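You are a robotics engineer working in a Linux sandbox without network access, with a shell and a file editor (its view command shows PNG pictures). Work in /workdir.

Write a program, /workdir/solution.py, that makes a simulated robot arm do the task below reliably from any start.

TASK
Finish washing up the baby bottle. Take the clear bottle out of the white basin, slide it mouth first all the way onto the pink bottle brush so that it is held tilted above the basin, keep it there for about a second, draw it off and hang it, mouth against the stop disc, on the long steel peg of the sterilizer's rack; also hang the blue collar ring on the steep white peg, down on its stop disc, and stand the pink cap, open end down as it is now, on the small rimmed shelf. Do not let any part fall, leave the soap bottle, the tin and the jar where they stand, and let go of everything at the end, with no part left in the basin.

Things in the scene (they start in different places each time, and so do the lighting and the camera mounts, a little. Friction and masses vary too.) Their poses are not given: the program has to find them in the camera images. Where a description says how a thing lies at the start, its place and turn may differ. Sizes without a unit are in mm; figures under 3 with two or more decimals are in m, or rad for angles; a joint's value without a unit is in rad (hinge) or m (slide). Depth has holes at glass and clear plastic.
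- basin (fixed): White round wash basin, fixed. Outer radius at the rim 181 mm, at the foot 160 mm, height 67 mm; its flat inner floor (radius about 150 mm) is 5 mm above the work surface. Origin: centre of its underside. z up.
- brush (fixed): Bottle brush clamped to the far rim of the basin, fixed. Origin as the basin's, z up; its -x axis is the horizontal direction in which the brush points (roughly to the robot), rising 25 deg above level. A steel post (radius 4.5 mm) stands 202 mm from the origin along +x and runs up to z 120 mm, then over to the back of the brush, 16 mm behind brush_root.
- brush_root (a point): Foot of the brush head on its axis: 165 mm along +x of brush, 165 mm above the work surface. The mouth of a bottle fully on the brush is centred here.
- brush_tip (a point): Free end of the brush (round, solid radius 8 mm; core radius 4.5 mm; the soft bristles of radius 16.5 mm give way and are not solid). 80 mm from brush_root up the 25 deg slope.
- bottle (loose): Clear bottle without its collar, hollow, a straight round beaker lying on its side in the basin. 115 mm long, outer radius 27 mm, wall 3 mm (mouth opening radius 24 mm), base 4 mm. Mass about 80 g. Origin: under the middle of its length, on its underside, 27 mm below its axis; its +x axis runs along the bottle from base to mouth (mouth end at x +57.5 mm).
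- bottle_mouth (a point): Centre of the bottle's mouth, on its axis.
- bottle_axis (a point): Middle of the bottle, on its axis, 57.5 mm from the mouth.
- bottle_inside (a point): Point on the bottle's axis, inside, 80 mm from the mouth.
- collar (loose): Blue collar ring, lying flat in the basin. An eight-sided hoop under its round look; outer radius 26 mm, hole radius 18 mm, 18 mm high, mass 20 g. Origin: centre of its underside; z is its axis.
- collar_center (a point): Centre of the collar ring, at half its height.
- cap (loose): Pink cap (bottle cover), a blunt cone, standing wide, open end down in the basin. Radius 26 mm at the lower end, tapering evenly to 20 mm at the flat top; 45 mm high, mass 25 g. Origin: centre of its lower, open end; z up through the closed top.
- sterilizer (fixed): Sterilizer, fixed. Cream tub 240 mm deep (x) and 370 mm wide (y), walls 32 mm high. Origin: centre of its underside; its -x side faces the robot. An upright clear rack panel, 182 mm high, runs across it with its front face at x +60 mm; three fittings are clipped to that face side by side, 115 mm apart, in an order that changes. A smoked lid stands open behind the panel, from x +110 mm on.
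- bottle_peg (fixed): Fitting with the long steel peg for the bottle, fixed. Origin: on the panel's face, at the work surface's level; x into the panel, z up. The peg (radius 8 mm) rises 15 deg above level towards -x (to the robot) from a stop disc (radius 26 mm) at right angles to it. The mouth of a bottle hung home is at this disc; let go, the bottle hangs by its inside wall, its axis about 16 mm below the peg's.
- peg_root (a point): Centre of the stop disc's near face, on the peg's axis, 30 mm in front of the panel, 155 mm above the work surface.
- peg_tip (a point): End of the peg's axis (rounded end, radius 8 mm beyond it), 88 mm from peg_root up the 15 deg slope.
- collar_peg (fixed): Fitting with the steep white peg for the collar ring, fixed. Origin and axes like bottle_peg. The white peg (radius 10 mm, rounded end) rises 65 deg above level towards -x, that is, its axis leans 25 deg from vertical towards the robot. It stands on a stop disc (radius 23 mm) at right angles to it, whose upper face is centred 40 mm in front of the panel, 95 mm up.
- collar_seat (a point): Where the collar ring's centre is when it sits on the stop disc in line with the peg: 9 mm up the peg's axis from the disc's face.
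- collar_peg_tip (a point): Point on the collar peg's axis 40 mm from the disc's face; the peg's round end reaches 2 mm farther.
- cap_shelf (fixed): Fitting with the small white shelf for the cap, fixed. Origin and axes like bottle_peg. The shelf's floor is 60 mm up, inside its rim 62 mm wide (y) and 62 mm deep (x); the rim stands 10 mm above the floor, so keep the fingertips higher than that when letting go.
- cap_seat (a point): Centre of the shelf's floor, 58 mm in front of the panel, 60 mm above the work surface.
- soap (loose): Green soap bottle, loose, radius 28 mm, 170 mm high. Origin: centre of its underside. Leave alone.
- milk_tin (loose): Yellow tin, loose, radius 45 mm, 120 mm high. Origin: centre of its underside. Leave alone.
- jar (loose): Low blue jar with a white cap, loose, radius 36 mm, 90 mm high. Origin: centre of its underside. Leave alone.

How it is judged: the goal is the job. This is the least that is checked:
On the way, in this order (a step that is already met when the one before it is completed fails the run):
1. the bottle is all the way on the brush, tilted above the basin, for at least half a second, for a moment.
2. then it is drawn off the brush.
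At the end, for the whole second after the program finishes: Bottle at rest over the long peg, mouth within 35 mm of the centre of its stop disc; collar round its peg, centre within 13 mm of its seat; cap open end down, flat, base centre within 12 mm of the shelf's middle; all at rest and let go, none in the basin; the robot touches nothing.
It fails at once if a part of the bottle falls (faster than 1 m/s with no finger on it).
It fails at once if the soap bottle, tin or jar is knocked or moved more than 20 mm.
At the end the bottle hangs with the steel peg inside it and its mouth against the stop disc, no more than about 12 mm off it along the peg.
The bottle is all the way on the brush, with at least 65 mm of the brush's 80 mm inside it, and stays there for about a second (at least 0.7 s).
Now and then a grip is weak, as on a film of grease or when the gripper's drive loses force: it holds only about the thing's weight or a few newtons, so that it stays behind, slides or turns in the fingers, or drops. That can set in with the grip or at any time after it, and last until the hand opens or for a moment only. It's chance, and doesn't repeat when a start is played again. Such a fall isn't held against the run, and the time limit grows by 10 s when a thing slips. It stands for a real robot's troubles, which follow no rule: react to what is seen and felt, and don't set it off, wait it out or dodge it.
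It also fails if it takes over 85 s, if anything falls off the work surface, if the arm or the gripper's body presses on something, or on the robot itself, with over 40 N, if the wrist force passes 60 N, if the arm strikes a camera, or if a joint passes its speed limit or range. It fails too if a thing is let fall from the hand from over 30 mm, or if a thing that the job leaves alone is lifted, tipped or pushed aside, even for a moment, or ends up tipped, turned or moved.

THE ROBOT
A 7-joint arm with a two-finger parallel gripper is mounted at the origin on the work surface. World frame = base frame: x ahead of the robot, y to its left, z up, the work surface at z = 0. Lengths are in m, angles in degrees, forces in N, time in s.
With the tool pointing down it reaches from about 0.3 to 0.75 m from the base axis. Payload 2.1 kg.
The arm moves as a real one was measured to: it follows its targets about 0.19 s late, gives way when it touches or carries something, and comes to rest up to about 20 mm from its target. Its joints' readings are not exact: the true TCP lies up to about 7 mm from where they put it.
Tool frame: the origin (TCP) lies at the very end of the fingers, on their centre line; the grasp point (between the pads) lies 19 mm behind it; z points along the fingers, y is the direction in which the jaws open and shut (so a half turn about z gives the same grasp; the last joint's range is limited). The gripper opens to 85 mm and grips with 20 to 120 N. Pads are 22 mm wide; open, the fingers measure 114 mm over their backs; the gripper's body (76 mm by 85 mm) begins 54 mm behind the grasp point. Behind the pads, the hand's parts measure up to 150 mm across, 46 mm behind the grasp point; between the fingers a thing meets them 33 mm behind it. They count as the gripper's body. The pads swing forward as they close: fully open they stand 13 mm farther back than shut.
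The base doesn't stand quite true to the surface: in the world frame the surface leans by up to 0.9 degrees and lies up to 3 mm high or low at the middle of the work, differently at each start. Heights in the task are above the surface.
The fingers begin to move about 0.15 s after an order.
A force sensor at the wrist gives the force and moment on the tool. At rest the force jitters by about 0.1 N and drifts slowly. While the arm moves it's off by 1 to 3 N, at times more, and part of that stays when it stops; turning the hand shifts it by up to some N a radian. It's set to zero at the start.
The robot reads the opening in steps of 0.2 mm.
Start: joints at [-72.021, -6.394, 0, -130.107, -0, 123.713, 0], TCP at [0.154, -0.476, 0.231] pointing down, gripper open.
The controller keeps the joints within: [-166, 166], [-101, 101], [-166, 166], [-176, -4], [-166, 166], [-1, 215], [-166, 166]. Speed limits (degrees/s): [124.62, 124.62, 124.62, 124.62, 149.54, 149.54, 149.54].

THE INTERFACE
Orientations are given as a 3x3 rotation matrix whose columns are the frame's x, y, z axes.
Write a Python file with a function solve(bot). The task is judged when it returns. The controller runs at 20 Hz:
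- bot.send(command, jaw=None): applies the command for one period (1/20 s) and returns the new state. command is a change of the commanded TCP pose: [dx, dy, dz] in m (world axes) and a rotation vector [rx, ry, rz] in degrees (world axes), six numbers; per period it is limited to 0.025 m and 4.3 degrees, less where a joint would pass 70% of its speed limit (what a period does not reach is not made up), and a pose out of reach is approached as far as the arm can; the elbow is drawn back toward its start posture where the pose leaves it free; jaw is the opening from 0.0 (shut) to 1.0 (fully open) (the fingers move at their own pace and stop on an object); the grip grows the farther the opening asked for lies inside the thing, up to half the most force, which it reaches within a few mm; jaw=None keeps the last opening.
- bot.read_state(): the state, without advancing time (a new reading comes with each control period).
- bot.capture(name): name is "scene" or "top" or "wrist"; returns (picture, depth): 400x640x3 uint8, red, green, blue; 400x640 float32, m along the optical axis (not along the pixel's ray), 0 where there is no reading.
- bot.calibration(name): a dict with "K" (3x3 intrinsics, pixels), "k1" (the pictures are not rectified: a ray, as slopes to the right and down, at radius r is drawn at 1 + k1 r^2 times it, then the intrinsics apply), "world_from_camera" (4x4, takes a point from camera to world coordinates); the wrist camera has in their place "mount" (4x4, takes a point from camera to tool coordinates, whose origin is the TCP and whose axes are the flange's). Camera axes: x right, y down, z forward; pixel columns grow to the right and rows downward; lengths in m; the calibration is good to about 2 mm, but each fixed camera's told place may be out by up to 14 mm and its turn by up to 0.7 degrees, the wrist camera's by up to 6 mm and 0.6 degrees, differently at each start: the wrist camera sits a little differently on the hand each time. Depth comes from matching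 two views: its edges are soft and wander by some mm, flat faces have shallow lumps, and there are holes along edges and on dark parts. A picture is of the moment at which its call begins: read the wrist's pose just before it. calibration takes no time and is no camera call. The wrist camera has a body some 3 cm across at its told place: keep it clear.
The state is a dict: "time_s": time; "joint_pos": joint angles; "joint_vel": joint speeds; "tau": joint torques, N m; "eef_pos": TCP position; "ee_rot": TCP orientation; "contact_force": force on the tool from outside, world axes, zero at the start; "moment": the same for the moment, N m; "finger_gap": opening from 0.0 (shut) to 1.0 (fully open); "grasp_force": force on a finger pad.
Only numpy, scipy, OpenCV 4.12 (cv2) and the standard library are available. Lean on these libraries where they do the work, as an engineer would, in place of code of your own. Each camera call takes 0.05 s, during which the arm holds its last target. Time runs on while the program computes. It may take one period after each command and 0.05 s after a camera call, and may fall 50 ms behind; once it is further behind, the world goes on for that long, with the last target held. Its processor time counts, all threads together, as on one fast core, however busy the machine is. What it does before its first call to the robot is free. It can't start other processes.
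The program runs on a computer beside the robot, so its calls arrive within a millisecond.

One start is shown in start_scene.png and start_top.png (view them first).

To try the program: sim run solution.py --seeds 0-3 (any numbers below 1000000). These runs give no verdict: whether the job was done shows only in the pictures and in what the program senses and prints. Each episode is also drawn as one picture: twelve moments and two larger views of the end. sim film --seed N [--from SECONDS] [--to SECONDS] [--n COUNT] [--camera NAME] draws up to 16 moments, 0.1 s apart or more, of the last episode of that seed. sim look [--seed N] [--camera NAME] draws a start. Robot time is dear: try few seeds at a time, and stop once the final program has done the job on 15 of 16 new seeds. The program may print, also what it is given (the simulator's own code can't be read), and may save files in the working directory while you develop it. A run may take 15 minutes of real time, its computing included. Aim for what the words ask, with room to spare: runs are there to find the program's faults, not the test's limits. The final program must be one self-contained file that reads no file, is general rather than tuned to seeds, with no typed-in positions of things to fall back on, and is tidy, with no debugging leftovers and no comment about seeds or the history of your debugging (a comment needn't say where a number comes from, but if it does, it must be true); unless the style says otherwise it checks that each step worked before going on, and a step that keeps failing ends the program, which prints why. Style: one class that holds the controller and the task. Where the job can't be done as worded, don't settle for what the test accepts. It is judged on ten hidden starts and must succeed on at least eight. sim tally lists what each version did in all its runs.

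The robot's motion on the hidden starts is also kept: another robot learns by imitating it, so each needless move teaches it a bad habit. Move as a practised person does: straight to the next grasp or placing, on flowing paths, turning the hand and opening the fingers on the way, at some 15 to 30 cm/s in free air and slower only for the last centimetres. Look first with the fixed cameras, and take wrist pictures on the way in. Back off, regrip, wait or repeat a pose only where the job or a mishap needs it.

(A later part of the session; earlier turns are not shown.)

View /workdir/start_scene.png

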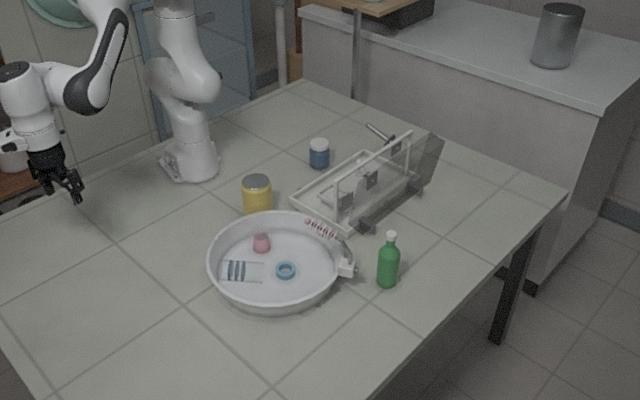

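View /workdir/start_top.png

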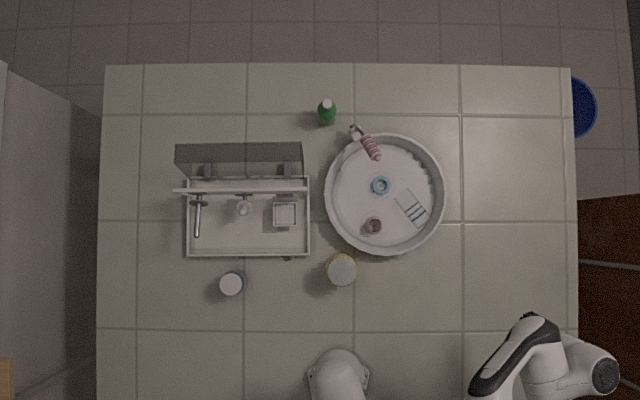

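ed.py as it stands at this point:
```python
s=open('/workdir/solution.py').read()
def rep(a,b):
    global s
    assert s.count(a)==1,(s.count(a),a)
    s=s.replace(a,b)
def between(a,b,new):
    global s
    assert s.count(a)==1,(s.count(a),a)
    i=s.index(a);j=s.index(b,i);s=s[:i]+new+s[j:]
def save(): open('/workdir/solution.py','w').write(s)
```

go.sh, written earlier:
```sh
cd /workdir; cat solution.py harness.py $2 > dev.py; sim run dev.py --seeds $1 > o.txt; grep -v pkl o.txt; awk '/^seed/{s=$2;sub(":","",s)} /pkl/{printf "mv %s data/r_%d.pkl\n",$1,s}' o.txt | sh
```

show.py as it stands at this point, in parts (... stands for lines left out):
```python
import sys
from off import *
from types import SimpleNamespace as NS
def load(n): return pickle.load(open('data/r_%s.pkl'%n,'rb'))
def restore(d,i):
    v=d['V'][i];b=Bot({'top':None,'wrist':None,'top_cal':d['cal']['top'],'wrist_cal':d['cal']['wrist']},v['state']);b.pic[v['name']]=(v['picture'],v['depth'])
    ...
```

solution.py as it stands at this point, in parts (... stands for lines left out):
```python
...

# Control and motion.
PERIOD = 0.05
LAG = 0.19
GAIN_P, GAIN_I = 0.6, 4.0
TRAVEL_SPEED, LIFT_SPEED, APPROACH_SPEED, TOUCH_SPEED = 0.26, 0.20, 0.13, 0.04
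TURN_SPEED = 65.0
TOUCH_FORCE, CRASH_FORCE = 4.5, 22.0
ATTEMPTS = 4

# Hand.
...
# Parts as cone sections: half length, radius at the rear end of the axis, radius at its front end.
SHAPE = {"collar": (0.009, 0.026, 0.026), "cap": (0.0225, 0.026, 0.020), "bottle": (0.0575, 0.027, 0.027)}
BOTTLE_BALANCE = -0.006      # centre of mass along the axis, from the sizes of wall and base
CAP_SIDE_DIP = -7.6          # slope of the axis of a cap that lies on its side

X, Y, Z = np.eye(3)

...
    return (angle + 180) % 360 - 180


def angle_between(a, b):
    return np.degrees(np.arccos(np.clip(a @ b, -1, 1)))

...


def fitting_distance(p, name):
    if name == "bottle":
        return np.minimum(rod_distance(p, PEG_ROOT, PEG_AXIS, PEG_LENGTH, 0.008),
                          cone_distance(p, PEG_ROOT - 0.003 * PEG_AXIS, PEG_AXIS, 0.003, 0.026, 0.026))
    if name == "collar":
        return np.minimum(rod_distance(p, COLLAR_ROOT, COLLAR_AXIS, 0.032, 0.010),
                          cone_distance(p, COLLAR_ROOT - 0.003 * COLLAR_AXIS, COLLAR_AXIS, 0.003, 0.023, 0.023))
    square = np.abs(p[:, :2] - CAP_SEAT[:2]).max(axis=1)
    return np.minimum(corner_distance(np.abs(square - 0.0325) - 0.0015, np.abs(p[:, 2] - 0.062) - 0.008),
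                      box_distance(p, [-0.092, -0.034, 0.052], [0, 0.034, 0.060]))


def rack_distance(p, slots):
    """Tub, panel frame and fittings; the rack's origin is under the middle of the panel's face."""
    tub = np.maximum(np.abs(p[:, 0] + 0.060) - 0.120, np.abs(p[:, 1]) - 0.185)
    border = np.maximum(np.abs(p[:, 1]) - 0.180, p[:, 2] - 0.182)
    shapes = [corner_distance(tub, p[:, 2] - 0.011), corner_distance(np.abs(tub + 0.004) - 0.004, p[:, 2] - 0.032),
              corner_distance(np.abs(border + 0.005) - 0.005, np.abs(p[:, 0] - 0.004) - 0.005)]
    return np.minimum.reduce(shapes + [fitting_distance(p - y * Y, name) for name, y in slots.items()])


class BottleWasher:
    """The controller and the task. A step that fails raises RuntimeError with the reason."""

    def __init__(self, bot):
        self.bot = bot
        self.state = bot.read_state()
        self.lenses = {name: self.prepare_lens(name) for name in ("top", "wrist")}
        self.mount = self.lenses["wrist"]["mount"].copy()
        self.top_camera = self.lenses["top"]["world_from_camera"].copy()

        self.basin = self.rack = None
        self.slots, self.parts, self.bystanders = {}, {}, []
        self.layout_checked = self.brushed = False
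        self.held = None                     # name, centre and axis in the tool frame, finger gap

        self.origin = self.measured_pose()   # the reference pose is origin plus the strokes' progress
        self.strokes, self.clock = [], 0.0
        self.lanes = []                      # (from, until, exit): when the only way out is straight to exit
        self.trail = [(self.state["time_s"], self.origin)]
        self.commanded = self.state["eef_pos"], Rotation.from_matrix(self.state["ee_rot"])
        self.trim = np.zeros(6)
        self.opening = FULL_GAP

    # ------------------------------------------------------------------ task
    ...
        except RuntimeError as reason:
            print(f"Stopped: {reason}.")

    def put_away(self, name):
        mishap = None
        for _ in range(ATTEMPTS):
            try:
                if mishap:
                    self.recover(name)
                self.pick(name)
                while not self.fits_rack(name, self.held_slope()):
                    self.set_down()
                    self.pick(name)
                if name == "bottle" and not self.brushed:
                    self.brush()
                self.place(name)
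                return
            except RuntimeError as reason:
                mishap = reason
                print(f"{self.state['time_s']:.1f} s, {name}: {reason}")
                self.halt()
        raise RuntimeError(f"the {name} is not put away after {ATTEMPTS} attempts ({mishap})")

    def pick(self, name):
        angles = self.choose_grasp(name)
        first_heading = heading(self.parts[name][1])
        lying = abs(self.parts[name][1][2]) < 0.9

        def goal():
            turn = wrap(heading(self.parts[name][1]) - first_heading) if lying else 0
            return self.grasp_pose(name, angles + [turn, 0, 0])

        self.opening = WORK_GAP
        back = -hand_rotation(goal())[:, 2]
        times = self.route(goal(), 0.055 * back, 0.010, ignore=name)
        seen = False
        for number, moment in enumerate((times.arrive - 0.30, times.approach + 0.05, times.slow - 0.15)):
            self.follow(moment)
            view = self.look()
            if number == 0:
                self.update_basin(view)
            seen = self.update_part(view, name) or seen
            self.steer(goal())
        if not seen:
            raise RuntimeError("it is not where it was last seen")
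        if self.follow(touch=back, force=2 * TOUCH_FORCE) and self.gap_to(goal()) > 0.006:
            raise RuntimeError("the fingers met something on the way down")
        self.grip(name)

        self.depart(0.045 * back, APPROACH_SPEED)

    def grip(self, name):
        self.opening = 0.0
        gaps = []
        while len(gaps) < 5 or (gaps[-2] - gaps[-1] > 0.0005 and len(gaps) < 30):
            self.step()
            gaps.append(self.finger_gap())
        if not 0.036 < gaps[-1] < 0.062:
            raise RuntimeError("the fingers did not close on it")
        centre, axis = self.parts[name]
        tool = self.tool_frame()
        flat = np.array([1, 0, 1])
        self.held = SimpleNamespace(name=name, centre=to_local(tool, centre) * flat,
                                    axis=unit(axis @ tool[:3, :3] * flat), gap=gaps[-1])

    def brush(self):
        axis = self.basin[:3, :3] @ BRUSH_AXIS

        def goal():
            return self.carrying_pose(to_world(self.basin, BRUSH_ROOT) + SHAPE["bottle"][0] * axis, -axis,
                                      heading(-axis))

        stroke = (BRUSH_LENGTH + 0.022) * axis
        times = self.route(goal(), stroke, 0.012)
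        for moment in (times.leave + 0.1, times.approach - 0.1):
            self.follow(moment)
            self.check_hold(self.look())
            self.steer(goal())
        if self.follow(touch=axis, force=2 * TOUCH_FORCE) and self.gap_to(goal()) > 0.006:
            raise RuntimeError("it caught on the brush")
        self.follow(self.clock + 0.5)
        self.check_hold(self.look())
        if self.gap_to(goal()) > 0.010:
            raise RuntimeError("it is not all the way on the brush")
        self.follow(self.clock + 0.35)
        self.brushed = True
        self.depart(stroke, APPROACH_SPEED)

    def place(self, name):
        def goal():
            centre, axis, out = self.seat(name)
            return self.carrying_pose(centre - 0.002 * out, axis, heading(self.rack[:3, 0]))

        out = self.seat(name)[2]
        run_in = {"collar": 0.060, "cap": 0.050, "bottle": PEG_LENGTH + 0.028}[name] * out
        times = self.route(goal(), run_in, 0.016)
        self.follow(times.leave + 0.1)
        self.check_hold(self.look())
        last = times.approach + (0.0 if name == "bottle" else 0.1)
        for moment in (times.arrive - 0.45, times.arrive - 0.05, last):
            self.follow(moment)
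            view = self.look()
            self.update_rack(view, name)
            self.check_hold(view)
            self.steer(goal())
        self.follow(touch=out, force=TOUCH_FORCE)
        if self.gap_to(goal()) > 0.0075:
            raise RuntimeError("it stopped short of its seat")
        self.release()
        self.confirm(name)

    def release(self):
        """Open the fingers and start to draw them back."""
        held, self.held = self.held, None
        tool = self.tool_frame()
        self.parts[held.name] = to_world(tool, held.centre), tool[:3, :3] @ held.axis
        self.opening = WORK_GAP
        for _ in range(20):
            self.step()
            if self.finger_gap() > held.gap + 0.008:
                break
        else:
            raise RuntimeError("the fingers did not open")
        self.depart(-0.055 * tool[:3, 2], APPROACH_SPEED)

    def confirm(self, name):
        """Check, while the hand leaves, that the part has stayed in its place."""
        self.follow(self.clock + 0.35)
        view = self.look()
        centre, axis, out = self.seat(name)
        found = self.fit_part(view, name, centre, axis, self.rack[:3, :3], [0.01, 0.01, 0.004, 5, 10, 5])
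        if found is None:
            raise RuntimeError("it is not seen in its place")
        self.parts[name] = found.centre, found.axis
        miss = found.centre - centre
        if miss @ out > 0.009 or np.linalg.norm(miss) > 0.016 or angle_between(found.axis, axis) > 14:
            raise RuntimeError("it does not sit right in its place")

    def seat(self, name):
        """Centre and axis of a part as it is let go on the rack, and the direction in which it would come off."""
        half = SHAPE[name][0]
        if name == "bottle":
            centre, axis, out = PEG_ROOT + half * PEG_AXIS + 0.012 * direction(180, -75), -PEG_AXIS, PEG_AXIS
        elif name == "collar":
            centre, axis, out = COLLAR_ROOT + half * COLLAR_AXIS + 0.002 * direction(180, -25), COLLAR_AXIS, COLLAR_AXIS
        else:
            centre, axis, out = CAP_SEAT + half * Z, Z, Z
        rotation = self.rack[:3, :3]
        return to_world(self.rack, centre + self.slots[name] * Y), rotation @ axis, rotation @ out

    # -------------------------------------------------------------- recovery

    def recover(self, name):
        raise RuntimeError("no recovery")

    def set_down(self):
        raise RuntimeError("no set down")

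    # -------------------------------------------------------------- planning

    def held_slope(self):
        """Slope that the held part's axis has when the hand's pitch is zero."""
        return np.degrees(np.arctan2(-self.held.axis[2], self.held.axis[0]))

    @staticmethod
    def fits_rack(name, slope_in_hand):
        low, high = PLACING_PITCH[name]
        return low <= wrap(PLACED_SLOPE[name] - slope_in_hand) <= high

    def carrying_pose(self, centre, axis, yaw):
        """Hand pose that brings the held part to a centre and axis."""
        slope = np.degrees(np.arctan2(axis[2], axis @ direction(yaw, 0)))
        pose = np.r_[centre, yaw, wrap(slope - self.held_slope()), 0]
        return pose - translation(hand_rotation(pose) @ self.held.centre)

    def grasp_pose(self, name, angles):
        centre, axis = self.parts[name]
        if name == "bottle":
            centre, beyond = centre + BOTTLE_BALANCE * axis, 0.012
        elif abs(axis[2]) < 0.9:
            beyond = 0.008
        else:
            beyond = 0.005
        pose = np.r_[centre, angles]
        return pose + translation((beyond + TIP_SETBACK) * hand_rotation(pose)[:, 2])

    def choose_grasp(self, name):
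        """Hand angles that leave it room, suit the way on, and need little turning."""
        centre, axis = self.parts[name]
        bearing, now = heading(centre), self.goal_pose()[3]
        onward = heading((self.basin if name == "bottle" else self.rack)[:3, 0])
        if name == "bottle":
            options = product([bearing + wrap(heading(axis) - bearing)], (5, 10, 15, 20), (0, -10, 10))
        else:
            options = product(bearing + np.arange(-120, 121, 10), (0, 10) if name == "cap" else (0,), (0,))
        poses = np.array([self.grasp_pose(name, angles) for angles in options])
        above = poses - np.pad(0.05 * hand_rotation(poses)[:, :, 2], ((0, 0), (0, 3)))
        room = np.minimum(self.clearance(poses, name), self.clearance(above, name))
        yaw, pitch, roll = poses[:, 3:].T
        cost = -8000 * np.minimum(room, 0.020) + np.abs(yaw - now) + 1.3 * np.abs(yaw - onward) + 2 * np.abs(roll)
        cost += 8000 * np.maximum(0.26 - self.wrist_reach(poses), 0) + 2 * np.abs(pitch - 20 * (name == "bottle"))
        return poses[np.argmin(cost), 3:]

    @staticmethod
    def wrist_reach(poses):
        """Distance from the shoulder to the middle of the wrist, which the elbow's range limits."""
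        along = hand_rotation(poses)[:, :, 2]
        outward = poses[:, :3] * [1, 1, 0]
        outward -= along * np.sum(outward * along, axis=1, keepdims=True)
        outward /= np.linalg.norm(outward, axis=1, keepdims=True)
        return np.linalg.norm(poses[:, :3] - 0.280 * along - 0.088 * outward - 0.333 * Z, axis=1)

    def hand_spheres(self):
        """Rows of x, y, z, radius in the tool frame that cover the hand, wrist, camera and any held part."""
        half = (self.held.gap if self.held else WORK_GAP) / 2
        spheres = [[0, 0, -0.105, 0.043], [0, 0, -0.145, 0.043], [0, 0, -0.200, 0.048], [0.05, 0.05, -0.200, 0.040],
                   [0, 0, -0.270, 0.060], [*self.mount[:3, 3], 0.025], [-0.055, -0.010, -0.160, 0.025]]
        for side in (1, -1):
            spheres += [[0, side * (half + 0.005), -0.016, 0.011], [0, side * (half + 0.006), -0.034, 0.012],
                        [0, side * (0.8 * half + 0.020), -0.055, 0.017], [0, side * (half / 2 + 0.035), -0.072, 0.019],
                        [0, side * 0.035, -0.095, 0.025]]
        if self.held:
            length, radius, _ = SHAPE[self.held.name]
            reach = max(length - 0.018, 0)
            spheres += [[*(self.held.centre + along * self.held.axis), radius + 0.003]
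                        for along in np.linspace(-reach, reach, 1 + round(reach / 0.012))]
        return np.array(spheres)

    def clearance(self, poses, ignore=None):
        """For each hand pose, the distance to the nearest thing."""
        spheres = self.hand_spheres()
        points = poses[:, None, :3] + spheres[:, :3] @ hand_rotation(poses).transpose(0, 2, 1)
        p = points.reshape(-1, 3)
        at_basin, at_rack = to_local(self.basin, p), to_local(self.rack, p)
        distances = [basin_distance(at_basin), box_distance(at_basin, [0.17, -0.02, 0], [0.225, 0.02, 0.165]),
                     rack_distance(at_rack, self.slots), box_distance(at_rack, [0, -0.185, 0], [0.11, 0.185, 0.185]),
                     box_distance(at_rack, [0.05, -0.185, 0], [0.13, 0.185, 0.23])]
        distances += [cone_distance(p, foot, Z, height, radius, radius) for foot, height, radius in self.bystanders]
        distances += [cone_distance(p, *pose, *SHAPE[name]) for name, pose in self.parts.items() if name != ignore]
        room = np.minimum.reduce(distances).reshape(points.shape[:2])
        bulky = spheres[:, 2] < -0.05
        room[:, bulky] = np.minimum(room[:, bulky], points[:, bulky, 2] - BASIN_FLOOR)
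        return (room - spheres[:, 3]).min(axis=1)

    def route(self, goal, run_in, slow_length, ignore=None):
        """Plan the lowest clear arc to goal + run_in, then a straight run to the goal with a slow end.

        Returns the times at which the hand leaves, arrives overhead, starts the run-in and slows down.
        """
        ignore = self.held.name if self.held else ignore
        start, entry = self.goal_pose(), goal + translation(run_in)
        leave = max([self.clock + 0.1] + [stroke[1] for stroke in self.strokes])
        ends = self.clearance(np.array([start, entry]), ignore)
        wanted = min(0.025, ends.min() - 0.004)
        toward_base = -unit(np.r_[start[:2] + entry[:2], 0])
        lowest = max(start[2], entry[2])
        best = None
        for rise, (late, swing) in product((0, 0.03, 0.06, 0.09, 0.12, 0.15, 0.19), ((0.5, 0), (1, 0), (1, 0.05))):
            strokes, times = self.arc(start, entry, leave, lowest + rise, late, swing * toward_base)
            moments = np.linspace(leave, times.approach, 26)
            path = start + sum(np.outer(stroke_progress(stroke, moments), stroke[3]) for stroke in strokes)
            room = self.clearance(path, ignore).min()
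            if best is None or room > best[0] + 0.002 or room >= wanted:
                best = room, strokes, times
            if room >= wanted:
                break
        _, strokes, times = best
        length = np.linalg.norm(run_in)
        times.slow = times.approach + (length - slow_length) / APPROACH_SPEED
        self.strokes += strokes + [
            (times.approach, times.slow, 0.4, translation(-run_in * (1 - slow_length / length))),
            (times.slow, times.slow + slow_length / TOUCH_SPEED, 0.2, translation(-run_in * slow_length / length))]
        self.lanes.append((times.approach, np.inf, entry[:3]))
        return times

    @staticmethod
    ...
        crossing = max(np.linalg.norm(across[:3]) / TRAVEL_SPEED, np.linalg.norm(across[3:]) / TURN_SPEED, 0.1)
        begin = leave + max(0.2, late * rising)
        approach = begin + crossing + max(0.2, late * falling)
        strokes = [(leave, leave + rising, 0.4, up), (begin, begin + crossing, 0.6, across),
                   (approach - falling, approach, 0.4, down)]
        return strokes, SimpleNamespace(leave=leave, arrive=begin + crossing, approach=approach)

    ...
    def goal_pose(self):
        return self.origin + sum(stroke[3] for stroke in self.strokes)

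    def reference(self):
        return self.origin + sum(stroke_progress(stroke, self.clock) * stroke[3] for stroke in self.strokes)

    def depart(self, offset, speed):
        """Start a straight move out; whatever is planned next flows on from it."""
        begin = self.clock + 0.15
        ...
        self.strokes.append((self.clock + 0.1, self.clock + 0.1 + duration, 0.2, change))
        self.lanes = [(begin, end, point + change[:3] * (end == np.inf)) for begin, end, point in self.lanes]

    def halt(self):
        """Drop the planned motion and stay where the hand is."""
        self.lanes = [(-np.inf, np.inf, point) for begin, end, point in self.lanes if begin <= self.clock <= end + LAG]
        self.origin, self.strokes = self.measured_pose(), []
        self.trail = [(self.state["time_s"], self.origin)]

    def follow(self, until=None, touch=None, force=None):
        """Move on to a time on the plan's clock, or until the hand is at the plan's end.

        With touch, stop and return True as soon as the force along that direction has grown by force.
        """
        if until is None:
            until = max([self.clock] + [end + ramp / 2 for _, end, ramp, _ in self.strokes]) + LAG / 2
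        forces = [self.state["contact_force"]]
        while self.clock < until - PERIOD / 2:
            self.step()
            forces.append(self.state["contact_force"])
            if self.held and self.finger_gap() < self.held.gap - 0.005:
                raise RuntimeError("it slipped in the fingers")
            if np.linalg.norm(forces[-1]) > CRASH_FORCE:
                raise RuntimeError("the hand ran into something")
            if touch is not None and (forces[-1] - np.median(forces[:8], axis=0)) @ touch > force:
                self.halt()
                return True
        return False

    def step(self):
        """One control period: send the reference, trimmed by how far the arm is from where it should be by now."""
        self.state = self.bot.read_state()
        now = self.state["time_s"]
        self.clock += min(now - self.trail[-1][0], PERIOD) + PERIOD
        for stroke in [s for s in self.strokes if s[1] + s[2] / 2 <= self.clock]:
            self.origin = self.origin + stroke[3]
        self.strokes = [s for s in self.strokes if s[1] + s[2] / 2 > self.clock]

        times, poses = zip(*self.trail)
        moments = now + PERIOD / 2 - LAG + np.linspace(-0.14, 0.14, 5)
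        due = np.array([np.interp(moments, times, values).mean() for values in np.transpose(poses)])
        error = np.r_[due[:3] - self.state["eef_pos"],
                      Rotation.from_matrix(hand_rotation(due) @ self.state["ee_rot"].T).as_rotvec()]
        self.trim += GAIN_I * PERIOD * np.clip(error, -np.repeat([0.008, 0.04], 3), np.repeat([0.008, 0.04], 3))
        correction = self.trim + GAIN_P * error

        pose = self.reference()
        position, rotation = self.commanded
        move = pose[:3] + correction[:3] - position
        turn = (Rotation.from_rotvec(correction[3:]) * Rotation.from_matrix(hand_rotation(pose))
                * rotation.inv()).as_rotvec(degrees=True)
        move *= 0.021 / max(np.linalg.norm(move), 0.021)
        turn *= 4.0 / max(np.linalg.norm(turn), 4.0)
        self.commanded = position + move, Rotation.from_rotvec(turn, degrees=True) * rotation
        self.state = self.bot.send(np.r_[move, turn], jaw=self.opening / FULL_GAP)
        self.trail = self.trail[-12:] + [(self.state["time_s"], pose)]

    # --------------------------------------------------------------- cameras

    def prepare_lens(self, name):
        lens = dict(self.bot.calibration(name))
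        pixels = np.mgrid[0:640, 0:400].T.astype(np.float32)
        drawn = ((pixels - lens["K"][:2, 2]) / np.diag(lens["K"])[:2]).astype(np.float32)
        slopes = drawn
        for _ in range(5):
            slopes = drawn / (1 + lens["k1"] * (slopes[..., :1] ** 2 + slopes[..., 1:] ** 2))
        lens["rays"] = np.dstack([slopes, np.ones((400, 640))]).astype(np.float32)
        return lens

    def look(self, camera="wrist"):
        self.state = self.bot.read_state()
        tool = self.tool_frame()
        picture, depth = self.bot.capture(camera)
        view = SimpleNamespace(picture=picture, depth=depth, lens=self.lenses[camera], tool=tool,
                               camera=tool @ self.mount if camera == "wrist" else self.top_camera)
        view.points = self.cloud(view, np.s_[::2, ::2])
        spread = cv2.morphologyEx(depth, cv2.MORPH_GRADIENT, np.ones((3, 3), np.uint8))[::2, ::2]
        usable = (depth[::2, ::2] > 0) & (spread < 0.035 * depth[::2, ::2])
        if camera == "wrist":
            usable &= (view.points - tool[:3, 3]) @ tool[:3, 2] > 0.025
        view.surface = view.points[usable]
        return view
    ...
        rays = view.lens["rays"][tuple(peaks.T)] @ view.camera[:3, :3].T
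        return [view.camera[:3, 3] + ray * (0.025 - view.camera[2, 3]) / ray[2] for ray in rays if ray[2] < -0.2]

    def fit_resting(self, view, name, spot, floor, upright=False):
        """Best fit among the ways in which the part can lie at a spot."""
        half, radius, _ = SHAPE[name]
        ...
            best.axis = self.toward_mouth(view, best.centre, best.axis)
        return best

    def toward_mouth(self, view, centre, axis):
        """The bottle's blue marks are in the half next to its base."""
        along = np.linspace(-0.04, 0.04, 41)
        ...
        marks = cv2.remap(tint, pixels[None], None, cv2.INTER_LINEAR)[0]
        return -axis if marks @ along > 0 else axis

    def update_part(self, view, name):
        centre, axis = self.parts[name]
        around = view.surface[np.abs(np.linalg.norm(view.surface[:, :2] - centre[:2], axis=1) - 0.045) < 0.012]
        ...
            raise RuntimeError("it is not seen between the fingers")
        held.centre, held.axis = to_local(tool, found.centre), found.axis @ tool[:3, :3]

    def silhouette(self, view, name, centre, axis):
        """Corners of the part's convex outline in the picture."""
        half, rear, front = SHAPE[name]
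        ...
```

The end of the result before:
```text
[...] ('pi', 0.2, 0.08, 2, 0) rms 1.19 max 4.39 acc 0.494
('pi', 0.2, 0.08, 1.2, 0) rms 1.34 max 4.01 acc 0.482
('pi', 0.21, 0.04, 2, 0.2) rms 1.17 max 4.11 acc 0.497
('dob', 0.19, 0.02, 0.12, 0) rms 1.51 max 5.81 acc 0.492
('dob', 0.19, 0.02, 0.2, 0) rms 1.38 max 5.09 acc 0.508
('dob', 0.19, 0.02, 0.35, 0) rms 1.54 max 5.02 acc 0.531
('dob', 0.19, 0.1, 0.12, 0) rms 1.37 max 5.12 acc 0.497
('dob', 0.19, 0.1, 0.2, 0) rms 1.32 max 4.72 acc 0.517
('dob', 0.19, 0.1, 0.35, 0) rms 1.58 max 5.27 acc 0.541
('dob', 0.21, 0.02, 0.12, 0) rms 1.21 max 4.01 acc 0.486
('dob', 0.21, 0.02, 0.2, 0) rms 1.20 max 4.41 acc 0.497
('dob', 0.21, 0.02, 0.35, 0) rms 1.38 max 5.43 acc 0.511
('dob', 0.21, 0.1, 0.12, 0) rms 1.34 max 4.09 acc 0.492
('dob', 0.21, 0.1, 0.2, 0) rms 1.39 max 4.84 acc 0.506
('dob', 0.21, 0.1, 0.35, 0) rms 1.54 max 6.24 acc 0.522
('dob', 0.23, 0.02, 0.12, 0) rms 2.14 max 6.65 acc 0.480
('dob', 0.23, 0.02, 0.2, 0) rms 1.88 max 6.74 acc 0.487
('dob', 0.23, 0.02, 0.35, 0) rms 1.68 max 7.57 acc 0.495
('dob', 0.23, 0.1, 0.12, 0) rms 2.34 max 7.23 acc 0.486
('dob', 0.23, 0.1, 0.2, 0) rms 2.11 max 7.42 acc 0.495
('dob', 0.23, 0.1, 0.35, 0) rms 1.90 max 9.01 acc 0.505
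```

```bash
cd /workdir; python3 - <<'E'
from ed import *
rep('LAG = 0.19\nGAIN_P, GAIN_I = 0.6, 4.0\n','LAG = 0.20\nTRIM_GAIN = 2.0              # per second, on the following error\n')
rep('ATTEMPTS = 4','WEAK_GRIP = 15.0\nATTEMPTS = 5')
rep('''CAP_SIDE_DIP = -7.6          # slope of the axis of a cap that lies on its side
''','''
# Slopes of a part's axis: as it can lie on a level floor (the usual way first), and as it is best held in a hand
# at zero pitch (the best first).
RESTING_SLOPES = {"collar": (90, 0), "cap": (90, -7.6, -90), "bottle": (0,)}
HOLDING_SLOPES = {"collar": (98, 90), "cap": (90, 80), "bottle": (-20, -15, -10, -5)}
''')
rep('''def angle_between''','''def slope_of(axis):
    return np.degrees(np.arcsin(np.clip(axis[2], -1, 1)))


def resting_height(name, axis):
    """Height of a part's centre above its lowest point."""
    half, rear, front = SHAPE[name]
    level = np.hypot(axis[0], axis[1])
    return max(half * axis[2] + rear * level, front * level - half * axis[2])


def angle_between''')
between('    def put_away','    # -------------------------------------------------------------- planning','''    def put_away(self, name):
        mishap = None
        for _ in range(ATTEMPTS):
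            try:
                if mishap:
                    self.recover(name)
                    if not self.held and self.is_seated(name) and (name != "bottle" or self.brushed):
                        return
                if not self.held:
                    self.pick(name)
                if not self.fits_rack(name, self.held_slope()):
                    raise RuntimeError("it has to be turned over first")
                if name == "bottle" and not self.brushed:
                    self.brush()
                self.place(name)
                return
            except RuntimeError as reason:
                mishap = reason
                print(f"{self.state['time_s']:.1f} s, {name}: {reason}")
                self.brake()
        raise RuntimeError(f"the {name} is not put away after {ATTEMPTS} attempts ({mishap})")

    def pick(self, name):
        angles = self.choose_grasp(name)
        first_axis = self.parts[name][1]

        def goal():
            turn = wrap(heading(self.parts[name][1]) - heading(first_axis)) if abs(first_axis[2]) < 0.7 else 0
            return self.grasp_pose(name, angles + [turn, 0, 0])

        self.opening = WORK_GAP
        back = -hand_rotation(goal())[:, 2]
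        times = self.route(goal(), 0.060 * back, 0.012, name)
        seen = False
        for number, moment in enumerate((times.arrive - 0.30, times.approach + 0.15)):
            view = self.glance(moment)
            if number == 0:
                self.update_basin(view)
            seen = self.update_part(view, name) or seen
            self.steer(goal())
        if not seen:
            raise RuntimeError("it is not where it was last seen")
        self.arrive(back, 2 * TOUCH_FORCE)
        if self.gap_to(goal()) > 0.007:
            raise RuntimeError("the fingers met something on the way down")
        self.grip(name)
        self.depart(self.way_off(name, 0.045 * back))

    def grip(self, name):
        self.opening = 0.0
        gaps = []
        while len(gaps) < 5 or (gaps[-2] - gaps[-1] > 0.0005 and len(gaps) < 30):
            self.step()
            gaps.append(self.finger_gap())
        if not 0.036 < gaps[-1] < 0.062:
            raise RuntimeError("the fingers did not close on it")
        if self.state["grasp_force"] < WEAK_GRIP:
            raise RuntimeError("the grip is weak")
        centre, axis = self.parts[name]
        tool = self.tool_frame()
        between_pads = np.array([1, 0, 1])
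        self.held = SimpleNamespace(name=name, centre=to_local(tool, centre) * between_pads, gap=gaps[-1],
                                    axis=unit(axis @ tool[:3, :3] * between_pads), loose=False)
        self.held.as_gripped = self.held.centre, self.held.axis

    def brush(self):
        axis = self.basin[:3, :3] @ BRUSH_AXIS

        def goal():
            return self.carrying_pose(to_world(self.basin, BRUSH_ROOT) + SHAPE["bottle"][0] * axis, -axis,
                                      heading(-axis))

        run_in = (BRUSH_LENGTH + 0.025) * axis
        times = self.route(goal(), run_in, 0.010, "bottle")
        for moment in (times.leave, times.approach - 0.2):
            self.check_hold(self.glance(moment), strict=True)
            self.steer(goal())
        self.arrive(axis, 2 * TOUCH_FORCE)
        self.check_hold(self.glance(self.clock + 0.4), strict=True)
        if self.gap_to(goal()) > 0.008:
            raise RuntimeError("it is not all the way on the brush")
        self.follow(self.clock + 0.35)
        self.brushed = True
        self.depart(run_in)

    def place(self, name):
        def goal():
            centre, axis, out = self.seat(name)
            return self.carrying_pose(centre - 0.002 * out, axis, heading(self.rack[:3, 0]))

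        out = self.seat(name)[2]
        # The bottle enters in line with its peg and sinks towards it on the way in.
        run_in = {"collar": 0.070 * out, "cap": 0.060 * out, "bottle": (PEG_LENGTH + 0.030) * out + 0.012 * Z}[name]
        times = self.route(goal(), run_in, 0.016, name)
        self.check_hold(self.glance(times.leave), strict=True)
        for moment in (times.arrive - 0.35, times.approach + 0.05):
            view = self.glance(moment)
            self.update_rack(view, name)
            self.check_hold(view)
            self.steer(goal())
        self.arrive(out, TOUCH_FORCE)
        if self.gap_to(goal()) > 0.008:
            raise RuntimeError("it stopped short of its seat")
        self.release()
        if not self.see_at_seat(self.glance(self.clock + 0.45), name):
            raise RuntimeError("it does not sit right in its place")

    def release(self):
        """Open the fingers and start to draw them back."""
        held, self.held = self.held, None
        tool = self.tool_frame()
        self.parts[held.name] = to_world(tool, held.centre), tool[:3, :3] @ held.axis
        self.open_fingers(held.gap + 0.008)
        self.depart(-0.060 * tool[:3, 2])

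    def open_fingers(self, enough):
        self.opening = WORK_GAP
        deadline = self.clock + 1.5
        while self.finger_gap() < enough:
            if self.clock > deadline:
                raise RuntimeError("the fingers did not open")
            self.step()

    def seat(self, name):
        """Centre and axis of a part as it is let go on the rack, and the direction in which it would come off."""
        half = SHAPE[name][0]
        if name == "bottle":
            centre, axis, out = PEG_ROOT + half * PEG_AXIS + 0.012 * direction(180, -75), -PEG_AXIS, PEG_AXIS
        elif name == "collar":
            centre, axis, out = COLLAR_ROOT + half * COLLAR_AXIS + 0.002 * direction(180, -25), COLLAR_AXIS, COLLAR_AXIS
        else:
            centre, axis, out = CAP_SEAT + half * Z, Z, Z
        rotation = self.rack[:3, :3]
        return to_world(self.rack, centre + self.slots[name] * Y), rotation @ axis, rotation @ out

    def is_seated(self, name):
        (centre, axis), (home, home_axis, out) = self.parts[name], self.seat(name)
        miss = centre - home
        return (miss @ out < 0.008 and np.linalg.norm(miss) < 0.014
                and angle_between(axis, home_axis) < (7 if name == "cap" else 14))

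    def see_at_seat(self, view, name):
        found = self.fit_part(view, name, *self.seat(name)[:2], self.rack[:3, :3], [0.01, 0.01, 0.005, 5, 5, 5])
        if found:
            self.parts[name] = found.centre, found.axis
        return found is not None and self.is_seated(name)

    # -------------------------------------------------------------- recovery

    def recover(self, name):
        """After a failed step: end with the part either firmly in the hand, or let go and located."""
        if self.held:
            self.reassess_hold()
        if self.held:
            if not self.held.loose and self.fits_rack(name, self.held_slope()):
                self.leave_lane()
                return
            self.set_down()
        else:
            self.open_fingers(WORK_GAP - 0.008)
            self.leave_lane()
        self.locate(name)

    def reassess_hold(self):
        """Let the fingers settle, and see whether and how the part is still between them."""
        held = self.held
        for _ in range(5):
            self.step()
        view = self.look()
        tool = view.tool
        guesses = [(to_world(tool, held.centre + slide * Z), tool[:3, :3] @ self.nudge([0, 0, 0, 0, 1, 0], turn)[1]
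                    @ held.axis) for slide, turn in product((0, 0.012), (0, -35, 35))]
        found = self.best_fit(view, held.name, guesses, tool[:3, :3], [0.015, 0, 0.015, 0, 25, 0])
        pressing = self.state["grasp_force"] > WEAK_GRIP
        if found and to_local(tool, found.centre)[2] > 0.02:
            found = None
        if self.finger_gap() < 0.030 or not (found or pressing):
            self.held = None
            return
        if found:
            held.centre, held.axis = to_local(tool, found.centre), found.axis @ tool[:3, :3]
        held.loose = held.loose or not found or not pressing or self.has_slipped()
        held.gap = self.finger_gap()

    def leave_lane(self):
        if self.lanes:
            self.depart(self.lanes[-1][2] - self.goal_pose()[:3])

    def set_down(self):
        """Put the held part on a free spot of the basin's floor, as near to its usual way up as the hand can."""
        name, here = self.held.name, self.goal_pose()
        if here[2] > 0.09:
            self.leave_lane()
        slopes = [slope for rest in RESTING_SLOPES[name] for slope in (rest, 180 - rest)]
        pitches = wrap(np.array(slopes) - self.held_slope())
        pitch = np.clip(pitches[np.argmax(np.abs(pitches) <= max(65, np.abs(pitches).min()))], -45, 45)
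        floor = self.basin[2, 3] + BASIN_FLOOR
        below = here[:3] + hand_rotation(here) @ self.held.centre
        spots = [below] + [to_world(self.basin, np.array([x, y, 0]))
                           for x, y in product(np.linspace(-0.075, 0.075, 5), repeat=2)]
        bearing = heading(self.basin[:3, 3])
        poses = []
        for spot, yaw in product(spots, np.r_[here[3], bearing + np.arange(-90, 91, 45)]):
            if np.linalg.norm(spot[:2] - self.basin[:2, 3]) < 0.12:
                axis = direction(yaw, self.held_slope() + pitch)
                poses.append(self.carrying_pose(np.r_[spot[:2], floor + resting_height(name, axis)], axis, yaw))
        poses = np.array(poses)
        cost = self.awkwardness(poses, name) + 300 * np.linalg.norm(poses[:, :2] - here[:2], axis=1)
        goal = poses[np.argmin(cost + 0.5 * np.abs(poses[:, 3] - here[3]))]
        self.route(goal, np.clip(here[2] - goal[2], 0.02, 0.05) * Z, 0.015, name)
        self.arrive(Z, TOUCH_FORCE)
        if self.gap_to(goal) > 0.022:
            raise RuntimeError("it met something on the way down")
        self.release()

    def locate(self, name):
        """Find a part that is not in the hand: where it was left, or else from higher up."""
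        self.follow()
        view = self.look()
        centre, axis = self.parts[name]
        found = self.fit_part(view, name, centre, axis, np.eye(3), [0.01, 0.01, 0.005, 5, 5, 10])
        if found and found.misfit < 1.2 and np.linalg.norm(found.centre - centre) < 0.015:
            self.parts[name] = found.centre, found.axis
            return
        self.parts[name] = -Z, Z
        places = [self.state["eef_pos"], self.basin[:3, 3], to_world(self.rack, -0.15 * X)]
        for _ in range(5):
            if not places:
                break
            place = places.pop(0)
            bearing = heading(place)
            lookout = np.r_[np.clip(np.hypot(*place[:2]), 0.36, 0.65) * direction(bearing, 0) + 0.26 * Z, bearing, 0, 0]
            self.route(lookout, -0.002 * Z, 0.001, name)
            self.follow()
            view = self.look()
            if self.search(view, name):
                return
            hints = self.find_spots(view, name)[:1] + self.find_spots(self.look("top"), name)[:1]
            places = [spot for spot in hints if np.linalg.norm(spot[:2] - lookout[:2]) > 0.06][:1] + places
        raise RuntimeError("it is nowhere to be seen")

    def search(self, view, name):
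        """Look for the part on the floors, at its place on the rack and, for the bottle, on the brush."""
        free = [0.02, 0.02, 0.008, 15, 15, 25]
        guesses = [self.seat(name)[:2]]
        if name == "bottle":
            hanging = BRUSH_ROOT + 0.045 * BRUSH_AXIS + 0.018 * direction(180, -65)
            guesses.append((to_world(self.basin, hanging), -self.basin[:3, :3] @ BRUSH_AXIS))
        fits = [self.best_fit(view, name, guesses, np.eye(3), free)]
        for spot in self.find_spots(view, name)[:2]:
            lying = self.fit_resting(view, name, spot, self.floor_near(view, spot))
            fits.append(lying and self.fit_part(view, name, lying.centre, lying.axis, np.eye(3), free))
        found = min(filter(None, fits), key=lambda fit: fit.misfit, default=None)
        if found:
            self.parts[name] = found.centre, found.axis * (np.sign(found.axis[2]) if name == "collar" else 1)
        return found is not None

    def way_off(self, name, usual):
        """First move with a part just gripped: along the brush or peg if it hangs on one."""
        centre, _ = self.parts[name]
        rods = [(self.rack, COLLAR_ROOT + self.slots["collar"] * Y, COLLAR_AXIS, 0.040)] if name == "collar" else []
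        if name == "bottle":
            rods = [(self.basin, BRUSH_ROOT, BRUSH_AXIS, BRUSH_LENGTH),
                    (self.rack, PEG_ROOT + self.slots["bottle"] * Y, PEG_AXIS, PEG_LENGTH)]
        half = SHAPE[name][0]
        for fixture, root, axis, length in rods:
            if rod_distance(to_local(fixture, centre[None]), root, axis, length + half, 0.024)[0] < 0:
                return to_world(fixture, root + (length + half + 0.025) * axis) - centre
        return usual

''')
between('''        if name == "bottle":
            centre, beyond =''','    @staticmethod\n    def wrist_reach','''        if name == "bottle":
            centre, beyond = centre + BOTTLE_BALANCE * axis, 0.012
        else:
            beyond = {"collar": 0.0035, "cap": 0.005}[name] if abs(axis[2]) > 0.7 else 0.008
        pose = np.r_[centre, angles]
        return pose + translation((beyond + TIP_SETBACK) * hand_rotation(pose)[:, 2])

    def choose_grasp(self, name):
        """Hand angles that leave it room, suit the way on, and need little turning."""
        centre, axis = self.parts[name]
        bearing = heading(centre)
        stances = []
        if abs(axis[2]) > 0.7:
            for yaw in bearing + np.arange(-120, 121, 10):
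                ahead, left = axis @ direction(yaw, 0), axis @ direction(yaw + 90, 0)
                slope = np.degrees(np.arccos(ahead)) * np.sign(axis[2])
                stances.append((yaw, -np.degrees(np.arctan(left / axis[2])), slope))
        else:
            for flip, roll in product((0, 180), (0, -10, 10)):
                stances.append((bearing + wrap(heading(axis) + flip - bearing), roll,
                                180 - slope_of(axis) if flip else slope_of(axis)))
        poses, misheld = [], []
        for yaw, roll, slope in stances:
            pitches = [pitch for pitch in wrap(slope - np.array(HOLDING_SLOPES[name])) if abs(pitch) <= 45]
            for pitch in pitches or (-45, -35, 35, 45):
                poses.append(self.grasp_pose(name, [yaw, pitch, roll]))
                misheld.append(abs(wrap(slope - pitch - HOLDING_SLOPES[name][0])))
        poses = np.array(poses)
        now, onward = self.goal_pose()[3], heading((self.basin if name == "bottle" else self.rack)[:3, 0])
        yaw, roll = poses[:, 3], poses[:, 5]
        cost = self.awkwardness(poses, name) + 3 * np.array(misheld) + 2 * np.abs(roll)
        return poses[np.argmin(cost + 0.5 * np.abs(yaw - now) + 0.8 * np.abs(yaw - onward)), 3:]

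    def awkwardness(self, poses, name):
        """Cost of hand poses that are close to things or to the ends of the arm's range."""
        above = poses - np.pad(0.05 * hand_rotation(poses)[:, :, 2], ((0, 0), (0, 3)))
        room = np.minimum(self.clearance(poses, name), self.clearance(above, name))
        strain = np.maximum(np.abs(self.wrist_reach(poses) - 0.47) - 0.21, 0)
        twist = np.abs(wrap(poses[:, 3] - heading(poses.T))) - 160
        return 6000 * (np.maximum(0.020 - room, 0) + 3 * np.maximum(-room, 0) + strain) + 100 * np.maximum(twist, 0)

''')
rep('def clearance(self, poses, ignore=None):\n        """For each hand pose, the distance to the nearest thing."""','def clearance(self, poses, ignore):\n        """For each hand pose, the distance to the nearest thing but the part named by ignore."""')
rep('[cone_distance(p, foot, Z, height, radius, radius) for foot, height, radius in self.bystanders]','''[cone_distance(p, foot, Z, height, radius, radius) - 0.010
                      for foot, height, radius in self.bystanders]''')
between('    def route(','    @staticmethod\n    def arc','''    def route(self, goal, run_in, slow_length, name):
        """Plan the lowest clear arc to goal + run_in, then a straight run to the goal with a slow end.

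        Returns the times at which the hand leaves, arrives overhead and starts the run-in.
        """
        start, entry = self.goal_pose(), goal + translation(run_in)
        leave = max([self.clock + 0.2] + [stroke[1] for stroke in self.strokes])
        ends = np.array([start, entry])
        room_at_ends = self.clearance(ends, name) - 0.004
        toward_base = -unit(np.r_[start[:2] + entry[:2], 0])
        best = None
        for rise, swing, late in ARCS:
            strokes, times = self.arc(start, entry, leave, ends[:, 2].max() + rise, late, swing * toward_base)
            moments = np.linspace(leave, times.approach, 30)
            path = start + sum(np.outer(stroke_progress(stroke, moments), stroke[3]) for stroke in strokes)
            from_ends = np.linalg.norm(path[:, None, :3] - ends[:, :3], axis=2)
            wanted = np.minimum((room_at_ends + 0.15 * from_ends).min(axis=1), 0.028)
            spare = (self.clearance(path, name) - wanted).min()
            if best is None or spare > min(best[0] + 0.002, 0):
                best = spare, strokes, times
            if spare > 0:
                break
        _, strokes, times = best
        share = slow_length / np.linalg.norm(run_in)
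        slow = times.approach + (1 - share) * np.linalg.norm(run_in) / APPROACH_SPEED
        self.strokes += strokes + [(times.approach, slow, 0.45, translation((share - 1) * run_in)),
                                   (slow, slow + slow_length / TOUCH_SPEED, 0.25, translation(-share * run_in))]
        self.lanes.append((times.approach, np.inf, entry[:3]))
        return times

''')
rep('strokes = [(leave, leave + rising, 0.4, up)','strokes = [(leave, leave + rising, 0.45, up)')
rep('(approach - falling, approach, 0.4, down)','(approach - falling, approach, 0.45, down)')
rep('leave = max([self.clock + 0.2]','leave = max([self.clock + 0.23]')
rep('ATTEMPTS = 5\n','''ATTEMPTS = 5
# Shapes of an arc from place to place, the shortest first: extra height, bow towards the base, late start across.
ARCS = sorted(product((0, 0.03, 0.06, 0.09, 0.12, 0.15, 0.19), (0, 0.05), (0.5, 1)),
              key=lambda arc: arc[0] + 1.5 * arc[1] + 0.03 * arc[2])
''')
between('    def depart(','    def steer','''    def depart(self, offset):
        """Start a straight move out; whatever is planned next flows on from it."""
        begin = self.clock + 0.2
        end = begin + max(np.linalg.norm(offset) / APPROACH_SPEED, 0.05)
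        self.lanes = [(-np.inf, end, self.goal_pose()[:3] + offset)]
        self.strokes.append((begin, end, 0.4, translation(offset)))

''')
between('    def halt(','    # --------------------------------------------------------------- cameras','''    def halt(self):
        """Drop the planned motion and stay where the hand is."""
        self.origin, self.strokes = self.measured_pose(), []
        self.trail = [(self.state["time_s"], self.origin)]

    def brake(self):
        """Drop the planned motion and slow down to a stop, keeping in mind the lane that the hand is in."""
        self.lanes = [(-np.inf, np.inf, point) for begin, end, point in self.lanes if begin <= self.clock <= end]
        pose = self.reference(self.clock)
        velocity = (self.reference(self.clock + 0.01) - pose) / 0.01
        self.origin, self.strokes = pose - velocity, [(self.clock - 1, self.clock + 0.1, 0.2, 1.1 * velocity)]

    def plan_end(self):
        return max([self.clock] + [end + ramp / 2 for _, end, ramp, _ in self.strokes])

    def follow(self, until=None):
        """Move on to a time on the plan's clock, or until the hand is at the plan's end."""
        until = self.plan_end() + LAG if until is None else until
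        while self.clock < until - PERIOD / 2:
            self.watched_step()

    def arrive(self, resisting, force):
        """Finish the plan, or stop as soon as the force along a direction has grown by the given amount."""
        goal, end = self.goal_pose(), self.plan_end()
        forces = []
        while self.clock < end or (self.gap_to(goal) > 0.002 and self.clock < end + 0.5):
            self.watched_step()
            forces.append(self.state["contact_force"] @ resisting)
            if forces[-1] - np.median(forces[:8]) > force:
                self.halt()
                return

    def glance(self, moment):
        """Wrist picture on the move. The target stands still for it, so it is sent a little ahead."""
        self.follow(moment - PERIOD)
        self.step(lead=PERIOD / 2)
        return self.look()

    def watched_step(self):
        self.step()
        if self.held and self.finger_gap() < self.held.gap - 0.005:
            self.held.loose = True
            raise RuntimeError("it slipped in the fingers")
        if np.linalg.norm(self.state["contact_force"]) > CRASH_FORCE and self.strokes:
            self.halt()
            raise RuntimeError("the hand ran into something")

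    def step(self, lead=0.0):
        """One control period: send the reference, trimmed by how far the arm is from where it should be by now."""
        self.state = self.bot.read_state()
        now = self.state["time_s"]
        self.clock += min(now - self.trail[-1][0], PERIOD) + PERIOD
        done = [stroke[1] + stroke[2] / 2 <= self.clock for stroke in self.strokes]
        self.origin = self.origin + sum(stroke[3] for stroke, over in zip(self.strokes, done) if over)
        self.strokes = [stroke for stroke, over in zip(self.strokes, done) if not over]

        if now > self.trail[-1][0] + PERIOD / 2:
            self.trail.append((now, self.trail[-1][1]))
        times, poses = zip(*self.trail)
        moments = now + PERIOD / 2 - LAG + np.linspace(-0.08, 0.08, 5)
        due = np.array([np.interp(moments, times, values).mean() for values in np.transpose(poses)])
        error = np.r_[due[:3] - self.state["eef_pos"],
                      Rotation.from_matrix(hand_rotation(due) @ self.state["ee_rot"].T).as_rotvec()]
        self.trim += TRIM_GAIN * PERIOD * error

        pose = self.reference(self.clock + lead)
        position, rotation = self.commanded
        move = pose[:3] + self.trim[:3] - position
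        turn = (Rotation.from_rotvec(self.trim[3:]) * Rotation.from_matrix(hand_rotation(pose))
                * rotation.inv()).as_rotvec(degrees=True)
        move *= 0.022 / max(np.linalg.norm(move), 0.022)
        turn *= 4.2 / max(np.linalg.norm(turn), 4.2)
        self.commanded = position + move, Rotation.from_rotvec(turn, degrees=True) * rotation
        self.state = self.bot.send(np.r_[move, turn], jaw=self.opening / FULL_GAP)
        self.trail = self.trail[-12:] + [(self.state["time_s"], pose)]

''')
rep('''    def reference(self):
        return self.origin + sum(stroke_progress(stroke, self.clock)''','''    def reference(self, moment):
        return self.origin + sum(stroke_progress(stroke, moment)''')
rep('TURN_SPEED = 65.0','TURN_SPEED = 58.0')
between('    def fit_resting','    def toward_mouth','''    def best_fit(self, view, name, guesses, basis, slack):
        fits = [self.fit_part(view, name, centre, axis, basis, slack) for centre, axis in guesses]
        return min(filter(None, fits), key=lambda fit: fit.misfit, default=None)

    def fit_resting(self, view, name, spot, floor):
        """Best fit among the ways in which the part can lie at a spot."""
        headings = range(0, 360 if name == "cap" else 180, 60)
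        axes = [direction(yaw, slope) for slope in RESTING_SLOPES[name]
                for yaw in (headings if abs(slope) < 90 else [0])]
        guesses = [(np.r_[spot[:2], floor + resting_height(name, axis)], axis) for axis in axes]
        best = self.best_fit(view, name, guesses, np.eye(3), [0.02, 0.02, 0, 0, 0, 40])
        if best and name == "bottle":
            best.axis = self.toward_mouth(view, best.centre, best.axis)
        return best

''')
between('    def update_part','    def silhouette','''    def floor_near(self, view, spot):
        around = view.surface[np.abs(np.linalg.norm(view.surface[:, :2] - spot[:2], axis=1) - 0.045) < 0.012]
        return np.percentile(around[:, 2], 35) if len(around) > 100 else self.basin[2, 3] + BASIN_FLOOR

    def update_part(self, view, name):
        """Refine a loose part's pose; if it lies plainly on a floor, that fixes its height and slope."""
        centre, axis = self.parts[name]
        slope = min(RESTING_SLOPES[name], key=lambda rest: abs(rest - slope_of(axis)))
        lying = direction(heading(axis), slope)
        height = self.floor_near(view, centre) + resting_height(name, lying)
        if angle_between(axis, lying) < 8 and abs(height - centre[2]) < 0.012:
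            centre, axis, slack = np.r_[centre[:2], height], lying, [0.02, 0.02, 0, 0, 0, 10 * (abs(slope) < 90)]
        else:
            slack = [0.02, 0.02, 0.005, 5, 5, 10]
        found = self.fit_part(view, name, centre, axis, np.eye(3), slack)
        if found:
            self.parts[name] = found.centre, found.axis
        return found is not None

    def check_hold(self, view, strict=False):
        """Measure how the part sits between the fingers; if strict, any slip calls for a new grip."""
        held, tool = self.held, view.tool
        found = self.fit_part(view, held.name, to_world(tool, held.centre), tool[:3, :3] @ held.axis, tool[:3, :3],
                              [0.01, 0, 0.01, 0, 10, 0])
        if found is None:
            raise RuntimeError("it is not seen where it was in the fingers")
        held.centre, held.axis = to_local(tool, found.centre), found.axis @ tool[:3, :3]
        if not self.fits_rack(held.name, self.held_slope()) or (strict and self.has_slipped()):
            held.loose = True
            raise RuntimeError("it has moved in the fingers")

    def has_slipped(self):
        centre, axis = self.held.as_gripped
        return np.linalg.norm(self.held.centre - centre) > 0.007 or angle_between(self.held.axis, axis) > 9

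''')
save()
E
cat > sum.py <<'E'
import sys,pickle,numpy as np
for n in sys.argv[1:]:
    d=pickle.load(open('data/r_%s.pkl'%n,'rb'));print('==',n)
    print('\n'.join(e for e in d['E'] if ('GRIP' in e or 'RELEASE' in e or 'None' in e or 'gap' in e)and not e.startswith('0.')))
E
sh go.sh 1-4; python3 sum.py 1 2 3 4;  python3 show.py 4
```

```text
seed 1: stopped at 2.15 s: the program stopped with an error, or used up its computing time (2.15 s)
  peaks (forces smoothed over 0.04 s; joint_speed as a share of its limit): {'wrist_N': 0.99, 'joint_speed': 0.2}
  printed:
    Traceback (most recent call last):
      File "/workdir/dev.py", line 1186, in solve
        try: w.run()
             ~~~~~^^
      File "/workdir/dev.py", line 234, in run
        self.put_away(name)
        ~~~~~~~~~~~~~^^^^^^
      File "/workdir/dev.py", line 249, in put_away
        self.pick(name)
        ~~~~~~~~~^^^^^^
      File "/workdir/dev.py", line 275, in pick
        view = self.glance(moment)
      File "/workdir/dev.py", line 727, in glance
        self.step(lead=PERIOD / 2)
        ~~~~~~~~~^^^^^^^^^^^^^^^^^
    TypeError: Logged.step() got an unexpected keyword argument 'lead'
seed 2: stopped at 1.86 s: the program stopped with an error, or used up its computing time (1.86 s, 0.06 s of it while the program computed)
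  peaks (forces smoothed over 0.04 s; joint_speed as a share of its limit): {'wrist_N': 0.95, 'joint_speed': 0.21}
  printed:
    Traceback (most recent call last):
      File "/workdir/dev.py", line 1186, in solve
        try: w.run()
             ~~~~~^^
      File "/workdir/dev.py", line 234, in run
        self.put_away(name)
        ~~~~~~~~~~~~~^^^^^^
      File "/workdir/dev.py", line 249, in put_away
        self.pick(name)
        ~~~~~~~~~^^^^^^
      File "/workdir/dev.py", line 275, in pick
        view = self.glance(moment)
      File "/workdir/dev.py", line 727, in glance
        self.step(lead=PERIOD / 2)
        ~~~~~~~~~^^^^^^^^^^^^^^^^^
    TypeError: Logged.step() got an unexpected keyword argument 'lead'
seed 3: stopped at 1.86 s: the program stopped with an error, or used up its computing time (1.86 s, 0.06 s of it while the program computed)
  peaks (forces smoothed over 0.04 s; joint_speed as a share of its limit): {'wrist_N': 1.12, 'joint_speed': 0.17}
  printed:
    Traceback (most recent call last):
      File "/workdir/dev.py", line 1186, in solve
        try: w.run()
             ~~~~~^^
      File "/workdir/dev.py", line 234, in run
        self.put_away(name)
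        ~~~~~~~~~~~~~^^^^^^
      File "/workdir/dev.py", line 249, in put_away
        self.pick(name)
        ~~~~~~~~~^^^^^^
      File "/workdir/dev.py", line 275, in pick
        view = self.glance(moment)
      File "/workdir/dev.py", line 727, in glance
        self.step(lead=PERIOD / 2)
        ~~~~~~~~~^^^^^^^^^^^^^^^^^
    TypeError: Logged.step() got an unexpected keyword argument 'lead'
seed 4: stopped at 1.90 s: the program stopped with an error, or used up its computing time (1.9 s, 0.05 s of it while the program computed)
  peaks (forces smoothed over 0.04 s; joint_speed as a share of its limit): {'wrist_N': 1.06, 'joint_speed': 0.17}
  printed:
    Traceback (most recent call last):
      File "/workdir/dev.py", line 1186, in solve
        try: w.run()
             ~~~~~^^
      File "/workdir/dev.py", line 234, in run
        self.put_away(name)
        ~~~~~~~~~~~~~^^^^^^
      File "/workdir/dev.py", line 249, in put_away
        self.pick(name)
        ~~~~~~~~~^^^^^^
      File "/workdir/dev.py", line 275, in pick
        view = self.glance(moment)
      File "/workdir/dev.py", line 727, in glance
        self.step(lead=PERIOD / 2)
        ~~~~~~~~~^^^^^^^^^^^^^^^^^
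    TypeError: Logged.step() got an unexpected keyword argument 'lead'
seed 1 drawn, picture: /workdir/pics/film_26_1.png
seed 2 drawn, picture: /workdir/pics/film_26_2.png
seed 3 drawn, picture: /workdir/pics/film_26_3.png
seed 4 drawn, picture: /workdir/pics/film_26_4.png
4 run
== 1

== 2

== 3

== 4

0.05   fit 1 bottle d [  0.1 -11.3   0. ] ang 12.3 mis 0.4
0.05   fit 1 bottle d [  0.1 -11.3   0. ] ang 72.3 mis 0.4
0.05   fit 1 bottle d [  0.1 -11.3   0. ] ang 47.7 mis 0.4
0.05 route 4 ms
Traceback (most recent call last):
  File "/workdir/show.py", line 17, in <module>
    T+=[T[0]*0]*(-len(T)%n);cv2.imwrite('pics/w.png',np.vstack([np.hstack(T[i:i+n]) for i in range(0,len(T),n)]))
        ~^^^
IndexError: list index out of range
```

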